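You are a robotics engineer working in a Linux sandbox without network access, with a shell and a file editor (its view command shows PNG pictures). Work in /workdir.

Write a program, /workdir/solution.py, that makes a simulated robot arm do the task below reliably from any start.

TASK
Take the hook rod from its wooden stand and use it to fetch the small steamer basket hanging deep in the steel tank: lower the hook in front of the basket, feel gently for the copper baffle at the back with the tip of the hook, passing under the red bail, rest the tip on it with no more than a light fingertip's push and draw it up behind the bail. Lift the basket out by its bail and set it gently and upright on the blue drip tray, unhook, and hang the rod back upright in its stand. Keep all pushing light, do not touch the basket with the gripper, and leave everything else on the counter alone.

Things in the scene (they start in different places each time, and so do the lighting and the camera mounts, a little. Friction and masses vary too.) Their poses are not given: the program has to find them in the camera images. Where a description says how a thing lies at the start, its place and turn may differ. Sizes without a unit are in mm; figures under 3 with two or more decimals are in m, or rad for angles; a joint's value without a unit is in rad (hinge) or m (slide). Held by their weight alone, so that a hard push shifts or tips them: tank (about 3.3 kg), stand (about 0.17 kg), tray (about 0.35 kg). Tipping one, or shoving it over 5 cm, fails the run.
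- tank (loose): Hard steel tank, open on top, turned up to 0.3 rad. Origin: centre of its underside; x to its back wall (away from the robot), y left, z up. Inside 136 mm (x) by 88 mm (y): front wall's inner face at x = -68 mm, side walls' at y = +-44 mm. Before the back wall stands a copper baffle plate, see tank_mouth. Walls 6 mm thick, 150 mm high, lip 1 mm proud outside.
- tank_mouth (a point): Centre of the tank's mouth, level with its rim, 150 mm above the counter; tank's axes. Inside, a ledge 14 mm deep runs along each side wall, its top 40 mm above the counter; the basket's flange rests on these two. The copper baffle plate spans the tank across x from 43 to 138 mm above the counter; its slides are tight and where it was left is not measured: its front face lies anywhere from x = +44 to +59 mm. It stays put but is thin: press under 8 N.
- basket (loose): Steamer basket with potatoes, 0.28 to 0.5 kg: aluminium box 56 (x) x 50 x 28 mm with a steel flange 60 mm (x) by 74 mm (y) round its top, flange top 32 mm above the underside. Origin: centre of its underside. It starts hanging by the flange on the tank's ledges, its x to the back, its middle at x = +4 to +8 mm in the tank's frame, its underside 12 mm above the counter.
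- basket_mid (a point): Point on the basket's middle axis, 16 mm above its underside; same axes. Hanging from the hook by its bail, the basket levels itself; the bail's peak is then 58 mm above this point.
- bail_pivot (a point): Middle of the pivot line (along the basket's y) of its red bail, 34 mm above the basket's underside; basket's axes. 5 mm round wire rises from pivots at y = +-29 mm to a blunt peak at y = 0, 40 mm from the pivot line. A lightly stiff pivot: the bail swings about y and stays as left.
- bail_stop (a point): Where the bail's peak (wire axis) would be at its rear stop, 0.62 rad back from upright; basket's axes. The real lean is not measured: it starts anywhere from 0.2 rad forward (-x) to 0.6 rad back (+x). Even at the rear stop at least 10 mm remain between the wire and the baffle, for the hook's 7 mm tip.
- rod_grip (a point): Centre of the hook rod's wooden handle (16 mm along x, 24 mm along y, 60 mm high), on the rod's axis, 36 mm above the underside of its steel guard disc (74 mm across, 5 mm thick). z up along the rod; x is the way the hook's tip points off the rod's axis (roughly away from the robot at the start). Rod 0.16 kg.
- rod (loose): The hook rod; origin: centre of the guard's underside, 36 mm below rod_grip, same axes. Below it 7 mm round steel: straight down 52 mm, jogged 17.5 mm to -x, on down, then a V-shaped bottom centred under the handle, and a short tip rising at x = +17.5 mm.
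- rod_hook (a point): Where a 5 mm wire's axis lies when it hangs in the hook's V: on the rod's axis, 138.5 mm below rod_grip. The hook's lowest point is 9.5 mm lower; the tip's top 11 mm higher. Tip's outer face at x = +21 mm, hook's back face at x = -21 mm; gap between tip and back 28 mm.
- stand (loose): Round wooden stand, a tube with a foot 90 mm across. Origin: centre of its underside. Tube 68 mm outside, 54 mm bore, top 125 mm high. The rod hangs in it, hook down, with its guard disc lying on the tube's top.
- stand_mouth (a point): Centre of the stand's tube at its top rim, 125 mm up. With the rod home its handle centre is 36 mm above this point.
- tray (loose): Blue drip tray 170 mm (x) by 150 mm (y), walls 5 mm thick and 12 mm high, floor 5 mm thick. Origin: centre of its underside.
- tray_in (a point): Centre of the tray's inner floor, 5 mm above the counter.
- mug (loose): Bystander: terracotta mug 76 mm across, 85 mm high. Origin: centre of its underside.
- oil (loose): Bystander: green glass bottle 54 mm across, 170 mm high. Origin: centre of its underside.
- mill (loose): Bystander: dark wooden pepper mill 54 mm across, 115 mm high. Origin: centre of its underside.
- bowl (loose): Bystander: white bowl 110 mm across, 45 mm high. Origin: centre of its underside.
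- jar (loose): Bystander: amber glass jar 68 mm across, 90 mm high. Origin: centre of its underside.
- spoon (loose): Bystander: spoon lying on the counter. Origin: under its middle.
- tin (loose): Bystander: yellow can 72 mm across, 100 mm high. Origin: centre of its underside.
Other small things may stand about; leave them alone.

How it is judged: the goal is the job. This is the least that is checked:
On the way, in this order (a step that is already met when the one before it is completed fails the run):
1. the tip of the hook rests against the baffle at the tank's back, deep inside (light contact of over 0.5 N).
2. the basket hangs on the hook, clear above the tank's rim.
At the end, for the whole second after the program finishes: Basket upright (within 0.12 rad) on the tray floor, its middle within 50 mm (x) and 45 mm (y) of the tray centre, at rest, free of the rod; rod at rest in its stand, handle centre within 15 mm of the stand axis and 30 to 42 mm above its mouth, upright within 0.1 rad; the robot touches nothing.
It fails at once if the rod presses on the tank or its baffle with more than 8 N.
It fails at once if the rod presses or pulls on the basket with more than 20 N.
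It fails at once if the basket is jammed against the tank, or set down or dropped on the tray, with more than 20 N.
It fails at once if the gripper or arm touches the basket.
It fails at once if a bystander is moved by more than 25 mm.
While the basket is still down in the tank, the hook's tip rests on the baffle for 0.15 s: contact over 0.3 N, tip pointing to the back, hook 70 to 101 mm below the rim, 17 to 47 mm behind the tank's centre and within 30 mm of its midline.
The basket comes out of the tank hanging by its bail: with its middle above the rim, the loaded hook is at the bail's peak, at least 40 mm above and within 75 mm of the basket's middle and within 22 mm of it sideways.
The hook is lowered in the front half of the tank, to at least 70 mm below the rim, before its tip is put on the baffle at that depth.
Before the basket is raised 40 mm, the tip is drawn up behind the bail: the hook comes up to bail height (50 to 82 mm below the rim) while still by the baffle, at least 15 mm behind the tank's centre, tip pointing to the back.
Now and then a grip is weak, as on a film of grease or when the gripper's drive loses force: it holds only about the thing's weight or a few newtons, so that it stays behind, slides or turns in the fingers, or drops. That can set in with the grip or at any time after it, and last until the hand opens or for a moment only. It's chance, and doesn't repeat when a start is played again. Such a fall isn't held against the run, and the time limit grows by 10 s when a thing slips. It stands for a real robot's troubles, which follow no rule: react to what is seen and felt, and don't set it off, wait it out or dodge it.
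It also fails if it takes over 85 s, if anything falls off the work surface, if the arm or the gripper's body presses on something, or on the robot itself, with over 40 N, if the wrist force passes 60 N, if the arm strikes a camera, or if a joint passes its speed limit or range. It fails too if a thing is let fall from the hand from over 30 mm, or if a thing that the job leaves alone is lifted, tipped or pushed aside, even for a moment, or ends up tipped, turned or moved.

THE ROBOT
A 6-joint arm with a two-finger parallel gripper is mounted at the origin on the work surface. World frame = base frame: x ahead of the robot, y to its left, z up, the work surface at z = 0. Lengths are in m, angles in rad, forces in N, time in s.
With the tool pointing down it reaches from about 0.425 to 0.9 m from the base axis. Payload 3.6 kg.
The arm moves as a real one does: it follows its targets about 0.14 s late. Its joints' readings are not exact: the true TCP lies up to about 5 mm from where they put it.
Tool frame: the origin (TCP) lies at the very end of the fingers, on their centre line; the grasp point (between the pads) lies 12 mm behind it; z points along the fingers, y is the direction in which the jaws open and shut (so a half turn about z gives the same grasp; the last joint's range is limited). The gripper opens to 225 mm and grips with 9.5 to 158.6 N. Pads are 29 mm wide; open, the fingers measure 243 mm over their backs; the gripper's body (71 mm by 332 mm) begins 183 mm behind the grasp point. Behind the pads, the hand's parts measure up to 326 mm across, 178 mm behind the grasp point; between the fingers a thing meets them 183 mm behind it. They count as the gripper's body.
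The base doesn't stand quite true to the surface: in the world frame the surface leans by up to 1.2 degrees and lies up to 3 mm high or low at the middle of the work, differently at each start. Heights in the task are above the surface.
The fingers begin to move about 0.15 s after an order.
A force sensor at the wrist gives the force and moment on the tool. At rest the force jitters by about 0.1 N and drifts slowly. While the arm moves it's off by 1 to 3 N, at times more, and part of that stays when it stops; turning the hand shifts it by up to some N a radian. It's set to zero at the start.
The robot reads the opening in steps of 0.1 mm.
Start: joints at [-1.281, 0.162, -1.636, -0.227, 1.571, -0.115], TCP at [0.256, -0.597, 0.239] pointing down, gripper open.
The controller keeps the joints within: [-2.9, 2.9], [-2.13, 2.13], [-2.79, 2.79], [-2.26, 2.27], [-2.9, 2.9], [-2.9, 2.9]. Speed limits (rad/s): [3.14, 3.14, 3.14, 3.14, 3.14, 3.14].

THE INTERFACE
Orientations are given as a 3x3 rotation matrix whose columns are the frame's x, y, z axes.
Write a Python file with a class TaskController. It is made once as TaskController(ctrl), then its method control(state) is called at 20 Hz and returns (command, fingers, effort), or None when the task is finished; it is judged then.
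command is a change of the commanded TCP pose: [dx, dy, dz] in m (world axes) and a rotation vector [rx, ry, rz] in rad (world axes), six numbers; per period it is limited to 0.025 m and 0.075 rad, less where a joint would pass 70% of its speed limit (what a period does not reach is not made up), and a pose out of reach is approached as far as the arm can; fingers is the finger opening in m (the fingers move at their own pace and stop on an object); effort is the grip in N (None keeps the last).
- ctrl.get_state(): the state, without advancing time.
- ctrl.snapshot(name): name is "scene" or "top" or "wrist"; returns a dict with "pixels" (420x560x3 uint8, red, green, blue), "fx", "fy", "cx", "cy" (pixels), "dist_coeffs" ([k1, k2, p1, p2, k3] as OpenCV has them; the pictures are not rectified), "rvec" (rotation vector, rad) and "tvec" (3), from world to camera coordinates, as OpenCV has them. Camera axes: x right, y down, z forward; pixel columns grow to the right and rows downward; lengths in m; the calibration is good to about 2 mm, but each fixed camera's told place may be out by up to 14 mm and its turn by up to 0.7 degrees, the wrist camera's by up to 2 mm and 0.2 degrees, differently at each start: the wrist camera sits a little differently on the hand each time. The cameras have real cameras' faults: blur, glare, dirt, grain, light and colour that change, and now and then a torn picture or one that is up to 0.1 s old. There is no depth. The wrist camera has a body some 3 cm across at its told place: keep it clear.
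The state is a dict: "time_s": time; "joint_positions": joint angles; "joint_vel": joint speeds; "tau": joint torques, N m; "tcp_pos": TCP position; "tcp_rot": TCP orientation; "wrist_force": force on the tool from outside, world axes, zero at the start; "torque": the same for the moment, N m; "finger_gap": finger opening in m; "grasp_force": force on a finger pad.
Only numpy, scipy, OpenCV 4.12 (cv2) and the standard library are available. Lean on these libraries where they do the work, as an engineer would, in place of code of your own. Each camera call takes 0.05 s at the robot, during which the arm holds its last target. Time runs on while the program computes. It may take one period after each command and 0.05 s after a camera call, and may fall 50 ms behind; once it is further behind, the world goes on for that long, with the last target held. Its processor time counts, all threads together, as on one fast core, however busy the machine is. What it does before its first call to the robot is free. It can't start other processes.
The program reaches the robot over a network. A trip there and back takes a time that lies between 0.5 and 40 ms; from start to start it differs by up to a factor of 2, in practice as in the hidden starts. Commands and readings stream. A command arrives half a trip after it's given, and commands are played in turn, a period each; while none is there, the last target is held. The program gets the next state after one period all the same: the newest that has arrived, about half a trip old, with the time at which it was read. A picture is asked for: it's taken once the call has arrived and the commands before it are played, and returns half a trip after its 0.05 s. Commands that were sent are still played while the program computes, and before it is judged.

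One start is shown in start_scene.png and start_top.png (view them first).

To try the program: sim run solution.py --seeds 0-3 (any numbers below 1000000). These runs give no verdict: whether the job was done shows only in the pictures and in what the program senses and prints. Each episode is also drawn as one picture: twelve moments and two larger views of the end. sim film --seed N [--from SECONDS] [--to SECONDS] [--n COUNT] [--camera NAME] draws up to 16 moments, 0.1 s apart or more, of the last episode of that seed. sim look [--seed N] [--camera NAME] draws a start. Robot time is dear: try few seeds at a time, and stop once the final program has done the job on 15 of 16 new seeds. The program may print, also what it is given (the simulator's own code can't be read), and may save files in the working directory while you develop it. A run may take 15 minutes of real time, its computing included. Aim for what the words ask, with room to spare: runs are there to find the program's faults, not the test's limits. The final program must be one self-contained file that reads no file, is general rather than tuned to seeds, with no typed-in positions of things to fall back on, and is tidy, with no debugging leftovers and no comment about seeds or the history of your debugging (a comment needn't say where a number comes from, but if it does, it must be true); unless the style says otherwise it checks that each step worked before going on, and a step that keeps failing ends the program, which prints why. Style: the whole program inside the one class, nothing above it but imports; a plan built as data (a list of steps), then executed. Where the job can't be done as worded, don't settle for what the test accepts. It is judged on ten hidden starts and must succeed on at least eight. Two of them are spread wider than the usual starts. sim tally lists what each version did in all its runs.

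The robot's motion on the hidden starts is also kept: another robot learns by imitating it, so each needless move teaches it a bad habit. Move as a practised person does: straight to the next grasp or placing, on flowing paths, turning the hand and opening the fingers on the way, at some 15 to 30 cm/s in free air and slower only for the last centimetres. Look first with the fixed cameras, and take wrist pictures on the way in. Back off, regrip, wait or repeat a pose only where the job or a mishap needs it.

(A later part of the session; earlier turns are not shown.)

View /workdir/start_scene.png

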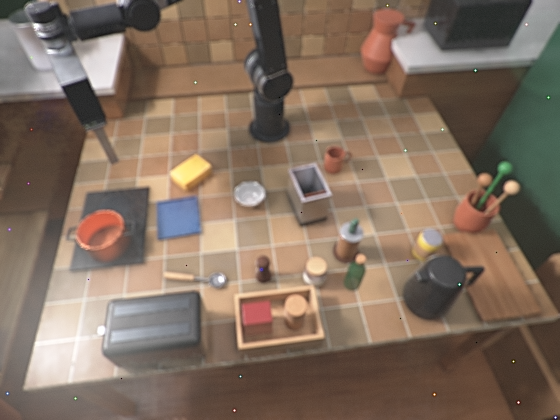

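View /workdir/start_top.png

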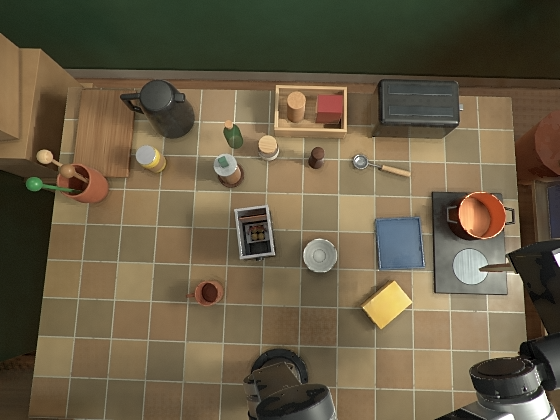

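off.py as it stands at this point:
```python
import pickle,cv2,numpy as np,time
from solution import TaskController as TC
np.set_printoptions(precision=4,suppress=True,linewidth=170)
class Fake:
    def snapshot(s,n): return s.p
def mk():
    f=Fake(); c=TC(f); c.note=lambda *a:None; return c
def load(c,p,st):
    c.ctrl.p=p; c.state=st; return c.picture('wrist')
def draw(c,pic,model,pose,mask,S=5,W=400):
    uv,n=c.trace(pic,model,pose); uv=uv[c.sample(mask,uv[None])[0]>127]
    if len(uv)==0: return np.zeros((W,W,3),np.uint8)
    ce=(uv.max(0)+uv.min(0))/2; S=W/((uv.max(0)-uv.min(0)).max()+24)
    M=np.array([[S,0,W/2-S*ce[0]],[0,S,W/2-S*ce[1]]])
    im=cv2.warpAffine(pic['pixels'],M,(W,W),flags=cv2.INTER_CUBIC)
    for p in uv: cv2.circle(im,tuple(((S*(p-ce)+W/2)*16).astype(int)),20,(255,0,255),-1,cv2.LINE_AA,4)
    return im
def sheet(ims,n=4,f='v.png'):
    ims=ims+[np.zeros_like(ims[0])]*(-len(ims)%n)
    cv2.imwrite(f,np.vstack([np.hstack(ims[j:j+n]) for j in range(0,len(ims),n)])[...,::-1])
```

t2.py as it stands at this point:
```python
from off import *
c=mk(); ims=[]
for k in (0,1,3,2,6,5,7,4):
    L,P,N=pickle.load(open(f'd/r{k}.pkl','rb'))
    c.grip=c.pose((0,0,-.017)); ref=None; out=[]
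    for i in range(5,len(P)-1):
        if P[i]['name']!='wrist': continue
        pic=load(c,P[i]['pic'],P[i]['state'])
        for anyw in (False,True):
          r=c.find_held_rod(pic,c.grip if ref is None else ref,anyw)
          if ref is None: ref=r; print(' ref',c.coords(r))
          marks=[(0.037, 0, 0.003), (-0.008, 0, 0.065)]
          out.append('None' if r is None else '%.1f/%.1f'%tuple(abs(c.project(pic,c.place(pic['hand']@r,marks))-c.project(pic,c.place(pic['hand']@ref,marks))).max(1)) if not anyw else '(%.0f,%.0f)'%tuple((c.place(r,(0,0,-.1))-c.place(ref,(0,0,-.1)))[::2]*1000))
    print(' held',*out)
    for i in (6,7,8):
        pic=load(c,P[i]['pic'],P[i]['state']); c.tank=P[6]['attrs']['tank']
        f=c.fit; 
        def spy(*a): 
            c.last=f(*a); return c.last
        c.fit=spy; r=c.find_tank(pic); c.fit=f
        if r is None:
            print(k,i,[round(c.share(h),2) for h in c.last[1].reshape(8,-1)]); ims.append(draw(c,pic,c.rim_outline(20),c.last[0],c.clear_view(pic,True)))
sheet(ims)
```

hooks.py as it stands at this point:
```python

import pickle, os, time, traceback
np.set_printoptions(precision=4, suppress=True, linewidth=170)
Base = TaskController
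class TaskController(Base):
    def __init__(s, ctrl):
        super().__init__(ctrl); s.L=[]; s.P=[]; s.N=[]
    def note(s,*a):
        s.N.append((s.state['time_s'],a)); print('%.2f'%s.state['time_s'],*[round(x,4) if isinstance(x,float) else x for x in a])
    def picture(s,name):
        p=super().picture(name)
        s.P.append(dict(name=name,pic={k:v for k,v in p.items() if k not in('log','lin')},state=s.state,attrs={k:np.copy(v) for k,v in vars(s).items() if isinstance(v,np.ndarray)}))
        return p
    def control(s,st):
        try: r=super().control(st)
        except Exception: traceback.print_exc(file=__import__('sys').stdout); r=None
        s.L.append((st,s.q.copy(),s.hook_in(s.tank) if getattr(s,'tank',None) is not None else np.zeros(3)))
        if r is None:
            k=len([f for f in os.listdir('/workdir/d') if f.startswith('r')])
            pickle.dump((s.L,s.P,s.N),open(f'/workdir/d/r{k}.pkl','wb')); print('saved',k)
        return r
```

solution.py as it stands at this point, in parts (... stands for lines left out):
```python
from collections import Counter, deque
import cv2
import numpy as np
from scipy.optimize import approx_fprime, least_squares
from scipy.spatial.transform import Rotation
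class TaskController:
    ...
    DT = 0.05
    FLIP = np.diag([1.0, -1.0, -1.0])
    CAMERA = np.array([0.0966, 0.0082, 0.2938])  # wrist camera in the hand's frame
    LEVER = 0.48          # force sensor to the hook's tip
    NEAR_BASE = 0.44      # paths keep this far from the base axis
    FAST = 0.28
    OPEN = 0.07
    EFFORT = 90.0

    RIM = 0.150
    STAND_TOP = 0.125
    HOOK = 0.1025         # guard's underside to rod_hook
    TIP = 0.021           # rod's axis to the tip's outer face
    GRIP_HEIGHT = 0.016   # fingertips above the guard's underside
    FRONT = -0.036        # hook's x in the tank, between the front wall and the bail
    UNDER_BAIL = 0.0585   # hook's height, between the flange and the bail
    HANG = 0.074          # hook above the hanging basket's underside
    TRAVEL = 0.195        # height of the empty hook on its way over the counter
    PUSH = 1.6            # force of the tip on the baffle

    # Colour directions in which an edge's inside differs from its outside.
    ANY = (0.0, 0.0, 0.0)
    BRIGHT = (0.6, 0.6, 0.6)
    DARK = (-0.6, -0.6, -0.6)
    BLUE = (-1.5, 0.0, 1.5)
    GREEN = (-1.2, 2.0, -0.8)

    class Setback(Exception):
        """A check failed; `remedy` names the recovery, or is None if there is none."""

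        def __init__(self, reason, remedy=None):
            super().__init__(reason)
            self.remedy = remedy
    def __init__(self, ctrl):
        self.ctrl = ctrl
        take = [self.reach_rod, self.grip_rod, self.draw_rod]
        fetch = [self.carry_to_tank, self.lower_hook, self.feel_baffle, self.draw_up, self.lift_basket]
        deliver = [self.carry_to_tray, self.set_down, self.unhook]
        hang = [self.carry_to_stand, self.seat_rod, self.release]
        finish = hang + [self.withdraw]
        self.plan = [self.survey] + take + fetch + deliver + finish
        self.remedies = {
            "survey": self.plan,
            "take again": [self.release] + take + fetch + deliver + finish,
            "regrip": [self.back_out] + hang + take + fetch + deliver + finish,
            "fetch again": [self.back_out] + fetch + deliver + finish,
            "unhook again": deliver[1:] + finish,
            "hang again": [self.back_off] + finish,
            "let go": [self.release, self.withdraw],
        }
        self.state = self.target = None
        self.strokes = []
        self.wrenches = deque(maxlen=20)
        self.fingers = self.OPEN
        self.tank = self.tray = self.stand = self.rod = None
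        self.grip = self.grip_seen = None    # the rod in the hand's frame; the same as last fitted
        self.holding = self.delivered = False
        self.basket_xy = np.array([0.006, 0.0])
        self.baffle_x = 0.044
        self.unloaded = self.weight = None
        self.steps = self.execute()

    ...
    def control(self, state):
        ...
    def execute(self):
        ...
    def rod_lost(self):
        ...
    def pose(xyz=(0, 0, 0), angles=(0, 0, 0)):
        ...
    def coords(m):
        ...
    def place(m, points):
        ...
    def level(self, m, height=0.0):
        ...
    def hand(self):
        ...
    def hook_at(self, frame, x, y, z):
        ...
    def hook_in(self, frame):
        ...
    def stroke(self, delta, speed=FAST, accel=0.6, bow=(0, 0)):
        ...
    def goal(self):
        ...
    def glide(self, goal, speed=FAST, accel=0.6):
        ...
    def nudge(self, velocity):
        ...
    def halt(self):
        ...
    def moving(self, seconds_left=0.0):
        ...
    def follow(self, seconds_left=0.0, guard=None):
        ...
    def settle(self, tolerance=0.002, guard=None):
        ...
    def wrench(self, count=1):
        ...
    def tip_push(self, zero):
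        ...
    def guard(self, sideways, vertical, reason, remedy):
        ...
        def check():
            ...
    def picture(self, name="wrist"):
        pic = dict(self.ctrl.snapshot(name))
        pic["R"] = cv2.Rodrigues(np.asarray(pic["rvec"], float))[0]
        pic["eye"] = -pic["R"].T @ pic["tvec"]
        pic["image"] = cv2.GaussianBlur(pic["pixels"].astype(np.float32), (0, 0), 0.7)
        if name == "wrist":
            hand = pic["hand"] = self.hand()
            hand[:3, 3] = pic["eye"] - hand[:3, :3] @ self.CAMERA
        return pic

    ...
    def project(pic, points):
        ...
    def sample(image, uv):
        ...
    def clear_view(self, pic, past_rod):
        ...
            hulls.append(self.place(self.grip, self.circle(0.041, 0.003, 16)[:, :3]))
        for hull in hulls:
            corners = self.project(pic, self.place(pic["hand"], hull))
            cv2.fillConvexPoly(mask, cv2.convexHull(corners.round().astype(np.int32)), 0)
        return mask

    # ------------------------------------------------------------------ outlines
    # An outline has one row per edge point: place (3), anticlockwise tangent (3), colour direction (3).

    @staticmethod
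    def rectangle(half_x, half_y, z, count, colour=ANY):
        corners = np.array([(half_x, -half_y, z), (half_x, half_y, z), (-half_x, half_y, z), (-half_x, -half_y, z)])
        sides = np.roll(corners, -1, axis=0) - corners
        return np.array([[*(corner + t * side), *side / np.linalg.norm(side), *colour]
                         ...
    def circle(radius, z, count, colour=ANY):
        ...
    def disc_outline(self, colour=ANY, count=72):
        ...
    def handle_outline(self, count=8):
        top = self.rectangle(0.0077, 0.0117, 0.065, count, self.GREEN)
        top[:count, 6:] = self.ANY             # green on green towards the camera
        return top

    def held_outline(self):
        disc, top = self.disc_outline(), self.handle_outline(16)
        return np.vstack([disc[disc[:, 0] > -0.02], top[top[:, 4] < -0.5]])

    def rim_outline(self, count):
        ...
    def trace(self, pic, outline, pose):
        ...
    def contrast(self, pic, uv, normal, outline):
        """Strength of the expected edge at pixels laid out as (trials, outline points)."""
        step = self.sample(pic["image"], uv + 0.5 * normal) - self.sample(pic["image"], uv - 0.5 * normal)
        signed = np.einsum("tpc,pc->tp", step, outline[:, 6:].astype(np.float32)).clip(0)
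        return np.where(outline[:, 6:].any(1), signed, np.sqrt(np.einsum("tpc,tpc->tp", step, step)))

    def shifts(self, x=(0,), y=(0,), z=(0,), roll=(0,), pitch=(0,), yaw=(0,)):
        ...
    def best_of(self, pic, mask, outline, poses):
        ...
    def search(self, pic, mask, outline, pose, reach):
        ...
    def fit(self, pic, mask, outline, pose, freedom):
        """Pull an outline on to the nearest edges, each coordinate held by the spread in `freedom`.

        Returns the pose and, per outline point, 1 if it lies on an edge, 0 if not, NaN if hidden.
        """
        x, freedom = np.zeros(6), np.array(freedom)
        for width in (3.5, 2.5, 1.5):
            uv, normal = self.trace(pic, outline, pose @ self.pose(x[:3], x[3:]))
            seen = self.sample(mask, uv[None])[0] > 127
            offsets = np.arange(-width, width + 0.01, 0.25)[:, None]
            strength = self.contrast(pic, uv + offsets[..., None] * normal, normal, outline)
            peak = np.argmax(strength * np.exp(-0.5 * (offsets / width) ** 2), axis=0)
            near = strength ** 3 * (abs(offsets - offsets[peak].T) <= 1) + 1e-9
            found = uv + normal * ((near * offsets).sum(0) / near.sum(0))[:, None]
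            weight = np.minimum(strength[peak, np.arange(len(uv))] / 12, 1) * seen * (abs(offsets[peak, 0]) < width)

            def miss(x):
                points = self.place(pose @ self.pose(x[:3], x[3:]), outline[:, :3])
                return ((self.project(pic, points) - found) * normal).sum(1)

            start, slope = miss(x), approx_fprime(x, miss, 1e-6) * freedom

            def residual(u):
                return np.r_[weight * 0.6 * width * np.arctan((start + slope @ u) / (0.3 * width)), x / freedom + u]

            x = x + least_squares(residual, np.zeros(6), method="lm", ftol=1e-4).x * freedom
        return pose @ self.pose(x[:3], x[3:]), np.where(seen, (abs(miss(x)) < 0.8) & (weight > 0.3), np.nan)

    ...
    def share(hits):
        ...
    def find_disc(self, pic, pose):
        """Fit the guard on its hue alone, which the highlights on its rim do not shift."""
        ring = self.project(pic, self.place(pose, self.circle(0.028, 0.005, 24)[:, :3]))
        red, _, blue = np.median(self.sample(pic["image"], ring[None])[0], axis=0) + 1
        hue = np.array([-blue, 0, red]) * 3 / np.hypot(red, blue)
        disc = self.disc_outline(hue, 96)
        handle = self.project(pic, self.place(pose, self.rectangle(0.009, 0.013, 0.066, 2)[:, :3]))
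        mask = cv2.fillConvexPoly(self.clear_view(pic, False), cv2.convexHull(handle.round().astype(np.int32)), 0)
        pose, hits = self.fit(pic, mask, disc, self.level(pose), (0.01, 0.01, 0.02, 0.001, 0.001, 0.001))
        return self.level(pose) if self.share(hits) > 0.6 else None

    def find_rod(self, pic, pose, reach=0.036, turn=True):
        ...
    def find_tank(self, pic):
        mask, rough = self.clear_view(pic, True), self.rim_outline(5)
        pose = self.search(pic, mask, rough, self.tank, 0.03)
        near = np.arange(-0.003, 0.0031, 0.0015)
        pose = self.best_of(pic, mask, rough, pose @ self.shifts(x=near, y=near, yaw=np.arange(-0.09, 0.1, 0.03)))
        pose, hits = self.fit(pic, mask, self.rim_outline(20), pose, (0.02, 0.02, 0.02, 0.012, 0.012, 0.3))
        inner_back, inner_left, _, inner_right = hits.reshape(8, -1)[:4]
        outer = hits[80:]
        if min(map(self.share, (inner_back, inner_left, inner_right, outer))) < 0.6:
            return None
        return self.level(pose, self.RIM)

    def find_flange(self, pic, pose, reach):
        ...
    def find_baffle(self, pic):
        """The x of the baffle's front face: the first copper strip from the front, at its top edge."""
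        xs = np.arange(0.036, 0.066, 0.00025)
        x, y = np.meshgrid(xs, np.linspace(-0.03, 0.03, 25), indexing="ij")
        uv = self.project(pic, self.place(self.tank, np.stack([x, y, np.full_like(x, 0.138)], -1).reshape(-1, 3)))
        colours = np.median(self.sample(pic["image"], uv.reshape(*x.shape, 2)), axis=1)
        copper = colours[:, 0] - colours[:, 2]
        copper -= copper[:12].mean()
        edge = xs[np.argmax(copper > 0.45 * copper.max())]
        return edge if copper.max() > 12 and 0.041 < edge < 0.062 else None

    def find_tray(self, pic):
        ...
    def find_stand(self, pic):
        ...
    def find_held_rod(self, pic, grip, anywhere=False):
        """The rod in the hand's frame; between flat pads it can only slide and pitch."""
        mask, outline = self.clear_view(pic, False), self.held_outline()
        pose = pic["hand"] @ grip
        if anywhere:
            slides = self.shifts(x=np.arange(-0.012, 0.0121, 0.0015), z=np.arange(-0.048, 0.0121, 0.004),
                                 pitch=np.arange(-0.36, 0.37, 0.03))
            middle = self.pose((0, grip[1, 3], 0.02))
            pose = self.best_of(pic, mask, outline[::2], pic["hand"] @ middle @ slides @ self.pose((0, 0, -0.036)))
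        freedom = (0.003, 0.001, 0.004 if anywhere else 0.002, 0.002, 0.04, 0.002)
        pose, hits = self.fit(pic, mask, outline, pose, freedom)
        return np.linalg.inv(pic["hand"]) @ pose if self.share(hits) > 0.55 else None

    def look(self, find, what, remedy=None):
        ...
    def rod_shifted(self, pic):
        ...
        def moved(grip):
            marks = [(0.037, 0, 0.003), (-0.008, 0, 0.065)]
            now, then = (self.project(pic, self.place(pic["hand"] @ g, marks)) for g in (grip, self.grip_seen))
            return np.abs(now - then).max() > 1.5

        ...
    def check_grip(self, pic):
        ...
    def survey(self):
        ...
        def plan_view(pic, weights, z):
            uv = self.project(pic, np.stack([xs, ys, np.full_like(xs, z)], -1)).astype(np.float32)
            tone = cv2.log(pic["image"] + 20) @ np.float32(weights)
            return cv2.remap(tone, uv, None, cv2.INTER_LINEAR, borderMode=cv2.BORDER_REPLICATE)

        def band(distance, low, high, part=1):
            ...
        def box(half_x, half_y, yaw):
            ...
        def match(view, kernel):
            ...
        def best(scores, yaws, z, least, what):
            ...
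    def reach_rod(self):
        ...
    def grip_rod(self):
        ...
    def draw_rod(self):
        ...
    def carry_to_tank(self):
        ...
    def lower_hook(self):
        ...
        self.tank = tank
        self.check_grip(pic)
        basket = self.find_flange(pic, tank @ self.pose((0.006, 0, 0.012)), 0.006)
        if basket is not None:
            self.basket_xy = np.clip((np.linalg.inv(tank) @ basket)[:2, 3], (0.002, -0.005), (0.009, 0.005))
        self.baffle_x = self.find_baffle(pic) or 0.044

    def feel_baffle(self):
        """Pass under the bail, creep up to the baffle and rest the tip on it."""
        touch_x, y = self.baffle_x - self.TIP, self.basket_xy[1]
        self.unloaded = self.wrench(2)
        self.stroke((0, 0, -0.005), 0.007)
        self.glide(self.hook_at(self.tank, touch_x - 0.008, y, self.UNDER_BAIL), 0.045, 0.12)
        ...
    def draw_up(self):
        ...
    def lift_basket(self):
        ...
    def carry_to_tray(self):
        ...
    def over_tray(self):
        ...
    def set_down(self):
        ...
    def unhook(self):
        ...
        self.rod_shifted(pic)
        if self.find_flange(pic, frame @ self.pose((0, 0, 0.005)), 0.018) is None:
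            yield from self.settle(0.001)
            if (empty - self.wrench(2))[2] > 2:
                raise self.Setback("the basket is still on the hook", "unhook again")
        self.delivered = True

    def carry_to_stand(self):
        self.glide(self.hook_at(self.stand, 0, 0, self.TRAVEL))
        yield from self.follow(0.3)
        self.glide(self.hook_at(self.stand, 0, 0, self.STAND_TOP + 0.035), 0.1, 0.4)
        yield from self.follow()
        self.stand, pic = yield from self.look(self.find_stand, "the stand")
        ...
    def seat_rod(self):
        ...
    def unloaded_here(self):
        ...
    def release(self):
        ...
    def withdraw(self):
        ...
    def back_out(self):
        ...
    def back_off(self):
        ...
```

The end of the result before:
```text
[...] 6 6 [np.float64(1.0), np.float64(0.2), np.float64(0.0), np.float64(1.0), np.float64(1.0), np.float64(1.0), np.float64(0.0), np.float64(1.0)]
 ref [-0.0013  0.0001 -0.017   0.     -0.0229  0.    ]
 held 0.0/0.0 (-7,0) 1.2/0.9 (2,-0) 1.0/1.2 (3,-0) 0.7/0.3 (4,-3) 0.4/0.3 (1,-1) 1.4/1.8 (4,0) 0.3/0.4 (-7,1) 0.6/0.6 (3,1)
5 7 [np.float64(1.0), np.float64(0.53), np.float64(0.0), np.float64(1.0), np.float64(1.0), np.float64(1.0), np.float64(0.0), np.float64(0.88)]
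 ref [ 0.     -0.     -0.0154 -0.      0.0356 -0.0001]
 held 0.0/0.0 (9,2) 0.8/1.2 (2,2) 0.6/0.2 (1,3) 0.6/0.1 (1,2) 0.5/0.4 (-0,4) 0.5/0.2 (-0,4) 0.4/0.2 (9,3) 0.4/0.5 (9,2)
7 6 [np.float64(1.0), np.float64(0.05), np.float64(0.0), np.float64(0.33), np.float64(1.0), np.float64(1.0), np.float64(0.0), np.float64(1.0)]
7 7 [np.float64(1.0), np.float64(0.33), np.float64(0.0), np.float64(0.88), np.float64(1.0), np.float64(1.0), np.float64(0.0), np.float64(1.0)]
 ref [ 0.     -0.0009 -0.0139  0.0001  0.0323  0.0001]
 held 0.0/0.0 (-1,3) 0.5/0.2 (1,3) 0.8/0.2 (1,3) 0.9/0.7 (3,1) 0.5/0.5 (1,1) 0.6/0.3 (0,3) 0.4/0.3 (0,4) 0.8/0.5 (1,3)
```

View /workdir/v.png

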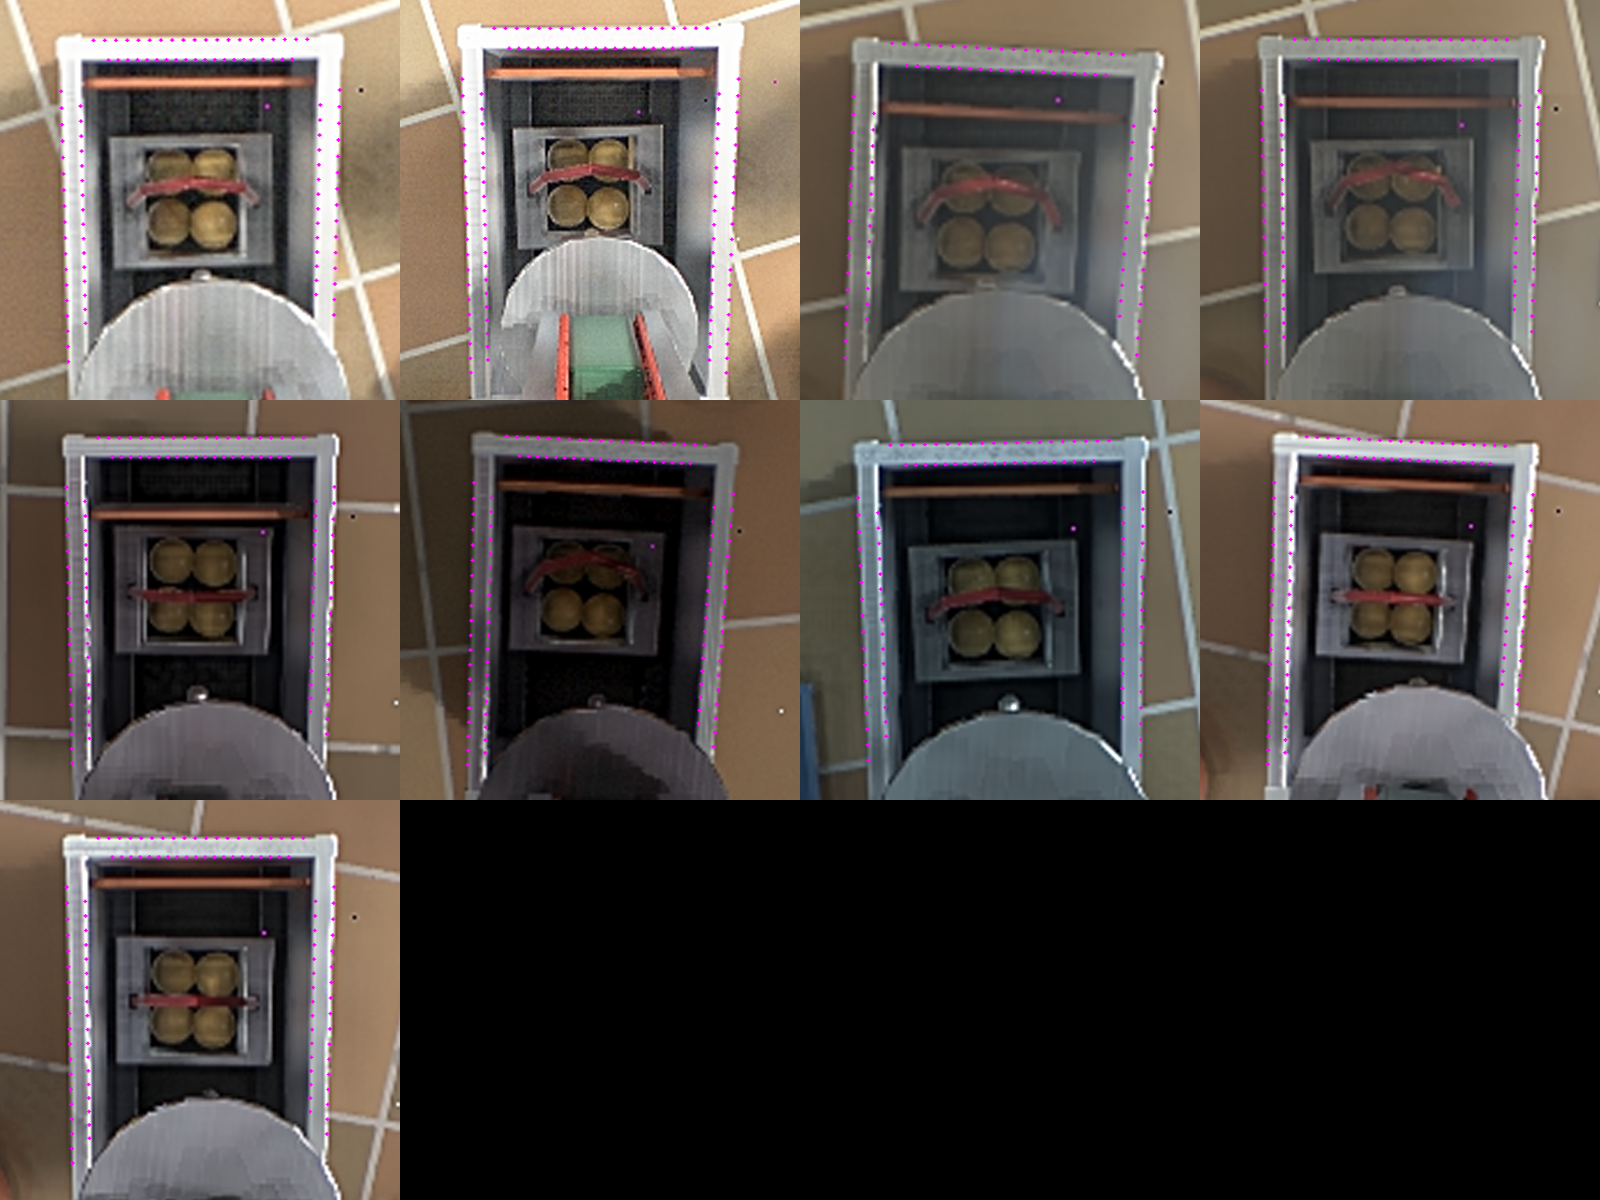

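```bash
cd /workdir; cat > t3.py <<'E'
from off import *
c=mk(); ims=[]
for k in (0,1,3,2,6,5,7,4):
    L,P,N=pickle.load(open(f'd/r{k}.pkl','rb'))
    row=[]
    for i in (5,7,8,-4):
        pic=load(c,P[i]['pic'],P[i]['state']); I=pic['image'][215:290,260:320]; Lg=np.log(I+15)
        g=np.clip((Lg[...,1]-Lg[...,0])*300+80,0,255).astype('uint8')
        row.append(np.vstack([cv2.resize(np.clip(I*150/np.percentile(I,90),0,255).astype('uint8'),None,fx=3,fy=3),cv2.resize(np.dstack([g]*3),None,fx=3,fy=3)]))
    ims.append(np.hstack(row))
sheet(ims,2)
E
python3 t3.py
```

View /workdir/v.png

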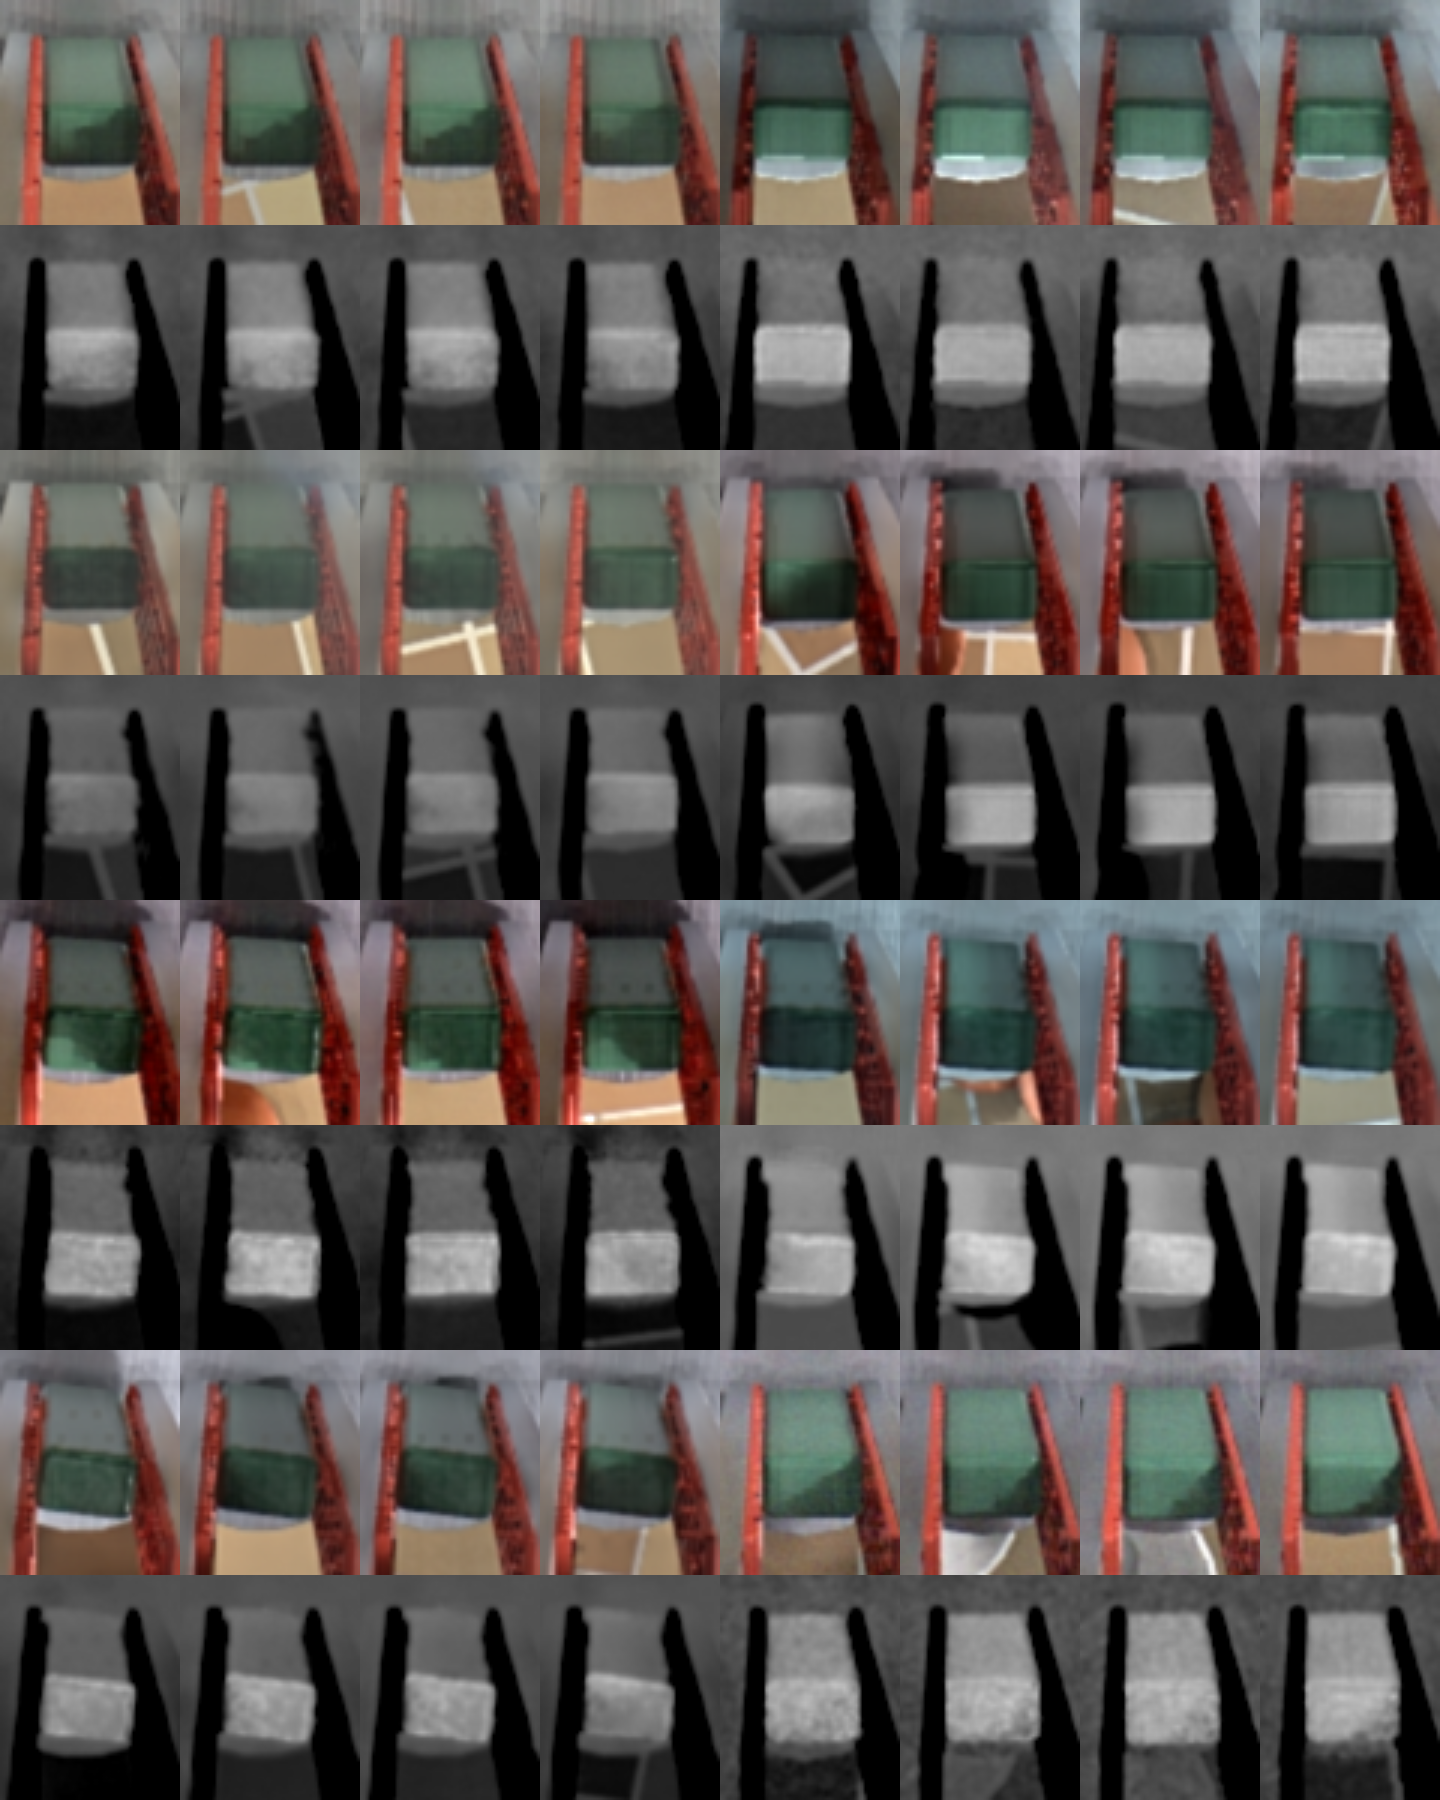

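```bash
cd /workdir; python3 - <<'E'
s=open('solution.py').read()
def R(a,b):
    global s
    assert a in s,a
    s=s.replace(a,b)
R('''    # Colour directions in which an edge's inside differs from its outside.
    ANY = (0.0, 0.0, 0.0)
    BRIGHT = (0.6, 0.6, 0.6)
    DARK = (-0.6, -0.6, -0.6)
    BLUE = (-1.5, 0.0, 1.5)
    GREEN = (-1.2, 2.0, -0.8)
''','''    # How an edge's inside differs from its outside, in red, green, blue and log(green / red).
    ANY = (0, 0, 0, 0)
    BRIGHT = (0.6, 0.6, 0.6, 0)
    DARK = (-0.6, -0.6, -0.6, 0)
    BLUE = (-1.5, 0, 1.5, 0)
    GREEN = (0, 0, 0, 300)
''')
R('''        pic["image"] = cv2.GaussianBlur(pic["pixels"].astype(np.float32), (0, 0), 0.7)
''','''        red, green, blue = cv2.split(cv2.GaussianBlur(pic["pixels"].astype(np.float32), (0, 0), 0.7))
        pic["image"] = cv2.merge([red, green, blue, cv2.log((green + 15) / (red + 15))])
''')
R("colour direction (3)","colour difference (4)")
R('''        top = self.rectangle(0.0077, 0.0117, 0.065, count, self.GREEN)
        top[:count, 6:] = self.ANY             # green on green towards the camera
        return top
''','''        return self.rectangle(0.0077, 0.0117, 0.065, count, self.GREEN)
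''')
R("top[top[:, 4] < -0.5]])","top[abs(top[:, 4]) > 0.5]])")
R("self.handle_outline(16)","self.handle_outline(12)")
R('''np.sqrt(np.einsum("tpc,tpc->tp", step, step)))''','''np.sqrt(np.einsum("tpc,tpc->tp", step, step)))''')
R('''red, _, blue = np.median(self.sample(pic["image"], ring[None])[0], axis=0) + 1
        hue = np.array([-blue, 0, red])''','''red, _, blue, _ = np.median(self.sample(pic["image"], ring[None])[0], axis=0) + 1
        hue = np.array([-blue, 0, red, 0])''')
R('cv2.log(pic["image"] + 20) @','cv2.log(pic["image"][..., :3] + 20) @')
R('''        pose = pic["hand"] @ grip
        if anywhere:''','''        pose = pic["hand"] @ grip
        steel = self.project(pic, self.place(pose, self.circle(0.026, 0.005, 24)[np.r_[-4:5], :3]))
        floor = np.median(self.sample(pic["image"], steel[None])[..., 3])    # only greener than steel counts
        pic = dict(pic, image=np.maximum(pic["image"], np.float32([0, 0, 0, floor])))
        if anywhere:''')
R('''        inner_back, inner_left, _, inner_right = hits.reshape(8, -1)[:4]
        outer = hits[80:]
        if min(map(self.share, (inner_back, inner_left, inner_right, outer))) < 0.6:
''','''        back, left, _, right = (self.share(side) for side in hits.reshape(2, 4, -1).swapaxes(0, 1))
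        if back < 0.75 or min(left, right) < 0.45 or self.share(hits) < 0.7:
''')
R("(abs(miss(x)) < 0.8)","(abs(miss(x)) < 1.1)")
R("edge = xs[np.argmax(copper > 0.45 * copper.max())]","edge = xs[np.argmax(copper > 0.45 * copper.max())] - 0.001")
R("0.041 < edge","0.04 < edge")
R("UNDER_BAIL = 0.0585 ","UNDER_BAIL = 0.059  ")
open('solution.py','w').write(s)
E
python3 t2.py 2>&1 | grep -v Trace; OMP_NUM_THREADS=1 python3 t.py | grep -E ' rod|=='
```

```text
 ref [-0.0009 -0.0001 -0.0181  0.      0.023   0.0002]
 held 0.0/0.0 (1,-2) 0.9/0.8 (2,0) 1.1/0.9 (3,0) 0.8/0.7 (1,2) 0.6/0.7 (1,3) 1.1/0.5 (2,2) 0.8/0.9 (0,2) 0.5/0.6 (1,3) 1.3/0.3 (3,1)
 ref [-0.0007  0.0011 -0.0195  0.      0.0243  0.0001]
 held 0.0/0.0 (0,-1) 0.5/0.4 (2,-1) 0.8/0.5 (2,-1) 0.7/0.0 (1,2) 1.6/0.8 (4,-5) 1.1/0.4 (3,-4) 1.0/0.2 (2,2) 0.9/0.8 (2,-1)
 ref [-0.0001 -0.0009 -0.0185  0.      0.0233 -0.    ]
 held 0.0/0.0 (0,-0) 0.7/0.6 (2,-2) 0.6/0.5 (2,-5) 0.8/0.5 (2,-2) 1.4/0.9 (3,-1) 1.1/0.7 (3,-3) 0.7/0.4 (2,-2) 0.8/0.5 (2,-0)
 ref [-0.0011 -0.     -0.0173  0.0001  0.0077  0.0001]
 held 0.0/0.0 (0,-1) 0.4/0.5 (1,-1) 0.7/0.5 (1,0) 0.5/0.1 (1,0) 1.6/0.9 (4,-2) 0.5/0.6 (-1,-3) 0.3/0.4 (0,-2) 0.5/0.5 (1,-3)
 ref [ 0.0002 -0.0004 -0.0146 -0.      0.0045 -0.0002]
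 held 0.0/0.0 (-0,2) 1.0/0.2 (2,2) 0.8/0.1 (2,1) 1.2/0.6 (2,4) 1.8/0.8 (2,6) 1.2/0.5 (2,4) 1.3/0.6 (3,3) 1.4/1.0 (1,3)
 ref [-0.0016  0.0001 -0.0174 -0.0001  0.017  -0.0002]
 held 0.0/0.0 (0,-1) 1.1/0.7 (2,0) 1.1/1.3 (1,-1) 0.7/0.1 (2,-2) 0.3/0.7 (0,-2) 1.3/0.2 (3,0) 0.4/0.4 (0,-0) 0.5/0.4 (1,1)
 ref [ 0.0001 -0.     -0.0154 -0.0001  0.0249 -0.0002]
 held 0.0/0.0 (-0,0) 0.8/1.0 (1,2) 0.6/0.2 (1,2) 0.6/0.7 (0,1) 0.4/0.4 (-0,4) 0.5/0.8 (-1,2) 0.9/0.7 (1,2) 0.4/0.8 (-1,1)
 ref [ 0.0001 -0.0009 -0.0141  0.      0.0261 -0.    ]
 held 0.0/0.0 (-0,2) 0.6/0.2 (1,1) 0.8/0.5 (1,3) 0.9/0.5 (3,2) 0.6/0.6 (1,-1) 0.6/0.4 (0,3) 0.4/0.1 (-0,4) 0.8/0.5 (1,3)
  File "/workdir/t2.py", line 23, in <module>
    sheet(ims)
    ~~~~~^^^^^
  File "/workdir/off.py", line 19, in sheet
    ims=ims+[np.zeros_like(ims[0])]*(-len(ims)%n)
                           ~~~^^^
IndexError: list index out of range
== 0 touch [np.float64(0.034758826670724434)]
 rod [ 0.5522 -0.2336  0.1249  0.      0.     -0.2822] 1.0 34
 rod [ 0.5515 -0.2327  0.1238  0.      0.     -0.287 ] -0.1 26
 rod [ 0.5524 -0.233   0.1255  0.      0.     -0.2696] 1.6 28
== 1 touch [np.float64(35.01252473372761)]
 rod [ 0.6224 -0.2108  0.1235  0.      0.      0.1462] 3.3 40
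 rod [ 0.6219 -0.2113  0.1228  0.      0.      0.1487] 2.6 40
 rod [ 0.6222 -0.2113  0.1229  0.      0.      0.1716] 2.7 40
== 3 touch [np.float64(27.41943321085589)]
 rod [ 0.5489 -0.3285  0.1183  0.      0.     -0.3028] 0.4 29
 rod [ 0.5488 -0.3276  0.1183  0.      0.     -0.2998] 0.5 26
 rod [ 0.5489 -0.3273  0.1185  0.      0.     -0.3052] 0.7 30
== 2 touch [np.float64(22.16485840960557)]
 rod [ 0.5741 -0.3677  0.1189  0.      0.     -0.5429] -2.0 42
 rod [ 0.5741 -0.3666  0.1181  0.      0.     -0.5411] -2.9 38
 rod [ 0.5744 -0.3666  0.1193  0.      0.     -0.5212] -1.6 43
== 6 touch [np.float64(32.36415550502287)]
 rod [0.5263 0.3583 0.1271 0.     0.     0.048 ] 0.6 25
 rod [0.5261 0.3581 0.1268 0.     0.     0.053 ] 0.4 25
 rod [0.5261 0.3581 0.1269 0.     0.     0.055 ] 0.4 25
== 5 touch [np.float64(32.386850440664574)]
 rod [ 0.5098 -0.3478  0.1204  0.      0.      0.0282] 2.3 26
 rod [ 0.5095 -0.3479  0.1192  0.      0.      0.0285] 1.1 24
 rod [ 0.5096 -0.3479  0.1189  0.      0.      0.0411] 0.9 29
== 7 touch [np.float64(34.14419734888651)]
 rod [0.5012 0.2903 0.123  0.     0.     0.5853] -0.4 26
 rod [0.5016 0.289  0.1235 0.     0.     0.5696] 0.1 24
 rod [0.5016 0.2888 0.1222 0.     0.     0.5765] -1.3 26
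== 4 touch [np.float64(44.749023259198715)]
 rod [0.4873 0.2157 0.1296 0.     0.     0.0138] 4.7 24
 rod [0.4872 0.2157 0.1292 0.     0.     0.0459] 4.3 22
 rod [0.4878 0.2158 0.1308 0.     0.     0.0399] 5.9 24
```

```bash
cd /workdir; sed -i 's/return np.abs(now - then).max() > 1.5/return np.abs(now - then).max() > 2.3/' solution.py
cat > hooks.py <<'E'

import pickle, os, time, traceback, sys, functools
np.set_printoptions(precision=4, suppress=True, linewidth=170)
Base = TaskController
class TaskController(Base):
    def __init__(s, ctrl):
        for n in 'survey reach_rod grip_rod draw_rod carry_to_tank lower_hook feel_baffle draw_up lift_basket carry_to_tray set_down unhook carry_to_stand seat_rod release withdraw back_out back_off'.split():
            def mk(n,f):
                @functools.wraps(f)
                def g():
                    s.cur=n; yield from f(); s.after(n)
                return g
            setattr(s,n,mk(n,getattr(s,n)))
        super().__init__(ctrl); s.cur=''; s.push=[]; s.times=[]; s.npic=0; s.gmin=99
        while True:
            s.k=max([int(f[1:-4]) for f in os.listdir('/workdir/d') if f.startswith('s')]+[0])+1
            try: s.f=open(f'/workdir/d/s{s.k}.pkl','xb'); break
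            except FileExistsError: pass
        print('log',s.k)
    def after(s,n):
        s.times.append('%s %.1f'%(n[:2]+n[-4:],s.state['time_s']))
        if n=='feel_baffle': s.touch=s.hook_in(s.tank)*1000
        if n=='draw_up':
            p=np.array(s.push); i=np.argmax(p>.7); print('touch',s.touch.round(1),'exp %.1f'%(s.baffle_x*1000-21),'bxy',(s.basket_xy*1000).round(1),'G',(s.grip[:3,3]*1000).round(1),'push max %.1f'%p.max(),' '.join('%.1f'%x for x in p[i::2])); s.push=[]
        if n=='withdraw': print(' '.join(s.times),'pics',s.npic,'gmin %.0f'%s.gmin)
    def picture(s,name='wrist'):
        p=super().picture(name); s.npic+=1
        pickle.dump(('P',dict(name=name,step=s.cur,pic={k:v for k,v in p.items() if k not in('image',)},state=s.state,attrs={k:np.copy(v) for k,v in vars(s).items() if isinstance(v,np.ndarray)})),s.f)
        return p
    def control(s,st):
        try: r=super().control(st)
        except Exception: traceback.print_exc(file=sys.stdout); r=None
        if s.cur in('feel_baffle','draw_up') and s.unloaded is not None: s.push.append(s.tip_push(s.unloaded))
        if s.holding: s.gmin=min(s.gmin,st['grasp_force'])
        fr=s.tray if s.cur in('set_down','unhook') else s.stand if s.cur in('draw_rod','seat_rod','release','carry_to_stand') else s.tank
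        pickle.dump(('L',(st,s.target.copy(),s.hook_in(fr) if s.grip is not None else np.zeros(3),s.cur)),s.f); s.f.flush()
        return r
E
cat >> off.py <<'E'
def rd(k):
    f=open(f'd/s{k}.pkl','rb'); D={'L':[],'P':[]}
    try:
        while 1: a,b=pickle.load(f); D[a].append(b)
    except Exception: pass
    return D['L'],D['P']
E
cat > lg.py <<'E'
from off import *
import sys
np.set_printoptions(precision=1,suppress=True,linewidth=170,floatmode='fixed',sign=' ')
L,P=rd(sys.argv[1])
t0,t1,k=float(sys.argv[2]),float(sys.argv[3]),int(sys.argv[4])
for st,q,h,n in [l for l in L if t0<=l[0]['time_s']<=t1][::k]:
    print('%.2f'%st['time_s'],n[-8:],h*1000,st['wrist_force'],st['torque'][:2]/.48,'%.1f %.0f'%(st['finger_gap']*1000,st['grasp_force']))
E
cat > pv.py <<'E'
from off import *
import sys
L,P=rd(sys.argv[1])
a=int(sys.argv[2]) if len(sys.argv)>2 else 2
ims=[]
for p in P[a:a+int(sys.argv[3]) if len(sys.argv)>3 else a+16]:
    im=cv2.resize(p['pic']['pixels'][70:350,140:420],(350,350),interpolation=cv2.INTER_CUBIC) if p['name']=='wrist' else cv2.resize(p['pic']['pixels'],(350,350))
    cv2.putText(im,'%.1f %s'%(p['state']['time_s'],p['step']),(5,20),0,.6,(0,0,255),2); ims.append(im)
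sheet(ims)
E
cat > go.sh <<'E'
cd /workdir; cat solution.py hooks.py $2 > dev.py; sim run dev.py --seeds $1 | grep -vE 'printed|drawn' | sed 's/(forces smoothed.*limit)//'
E
bash go.sh 4-7
```

```text
seed 4: ran (30.86 s, 0.24 s of it while the program computed)
  peaks : {'wrist_N': 17.64, 'joint_speed': 0.29}
    log 4
    touch [24.4  1.1 64.8] exp 23.3 bxy [9.  1.4] G [ -0.3  -0.4 -14.8] push max 2.4 1.0 1.6 1.9 2.1 2.1 1.9 1.5 1.0 0.4 -0.1 -0.0 0.9
    survey 0.5 re_rod 4.2 gr_rod 4.8 dr_rod 6.1 catank 8.0 lohook 9.6 feffle 13.7 drw_up 14.6 lisket 17.3 catray 18.9 sedown 21.6 unhook 23.4 catand 25.9 se_rod 28.0 reease 28.4 widraw 29.4 pics 14 gmin 90
    Done: the basket is on the tray and the rod is in its stand.
seed 5: ran (33.51 s, 0.18 s of it while the program computed)
  peaks : {'wrist_N': 11.93, 'joint_speed': 0.2}
    log 3
    touch [33.1  3.4 64.7] exp 33.5 bxy [8.7 3.4] G [ -0.2  -0.4 -16.5] push max 3.3 1.0 1.9 2.3 2.8 3.1 2.7 2.2 1.5 0.7 -0.3 0.1 1.1
    survey 0.4 re_rod 5.7 gr_rod 6.4 dr_rod 7.7 catank 9.7 lohook 11.2 feffle 15.1 drw_up 15.9 lisket 18.8 catray 20.9 sedown 23.8 unhook 25.5 catand 28.6 se_rod 30.7 reease 31.1 widraw 32.1 pics 14 gmin 90
    Done: the basket is on the tray and the rod is in its stand.
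seed 6: ran (32.85 s, 0.23 s of it while the program computed)
  peaks : {'wrist_N': 18.15, 'joint_speed': 0.21}
    log 1
    touch [36.8  1.5 64.8] exp 35.8 bxy [7.  1.4] G [  0.5  -0.7 -14.6] push max 1.9 0.7 1.2 1.4 1.4 1.5 1.9 1.5 1.2 0.8 0.0 0.5 1.0
    survey 0.5 re_rod 5.3 gr_rod 6.0 dr_rod 7.3 catank 9.4 lohook 11.0 feffle 15.4 drw_up 16.3 lisket 19.4 catray 20.9 sedown 23.5 unhook 25.2 catand 27.9 se_rod 30.0 reease 30.4 widraw 31.4 pics 14 gmin 90
    Done: the basket is on the tray and the rod is in its stand.
seed 7: ran (31.76 s, 0.24 s of it while the program computed)
  peaks : {'wrist_N': 13.93, 'joint_speed': 0.22}
    log 2
    touch [35.3  1.7 64.9] exp 35.3 bxy [7.3 2. ] G [ -0.2   0.1 -16.6] push max 1.9 0.7 1.1 1.4 1.5 1.7 1.7 1.4 1.2 0.8 0.5 0.4 1.1
    survey 0.5 re_rod 3.5 gr_rod 4.2 dr_rod 5.5 catank 8.4 lohook 9.9 feffle 13.9 drw_up 14.8 lisket 17.8 catray 19.2 sedown 21.9 unhook 23.6 catand 27.0 se_rod 28.9 reease 29.3 widraw 30.4 pics 14 gmin 17
    Done: the basket is on the tray and the rod is in its stand.
4 run
```

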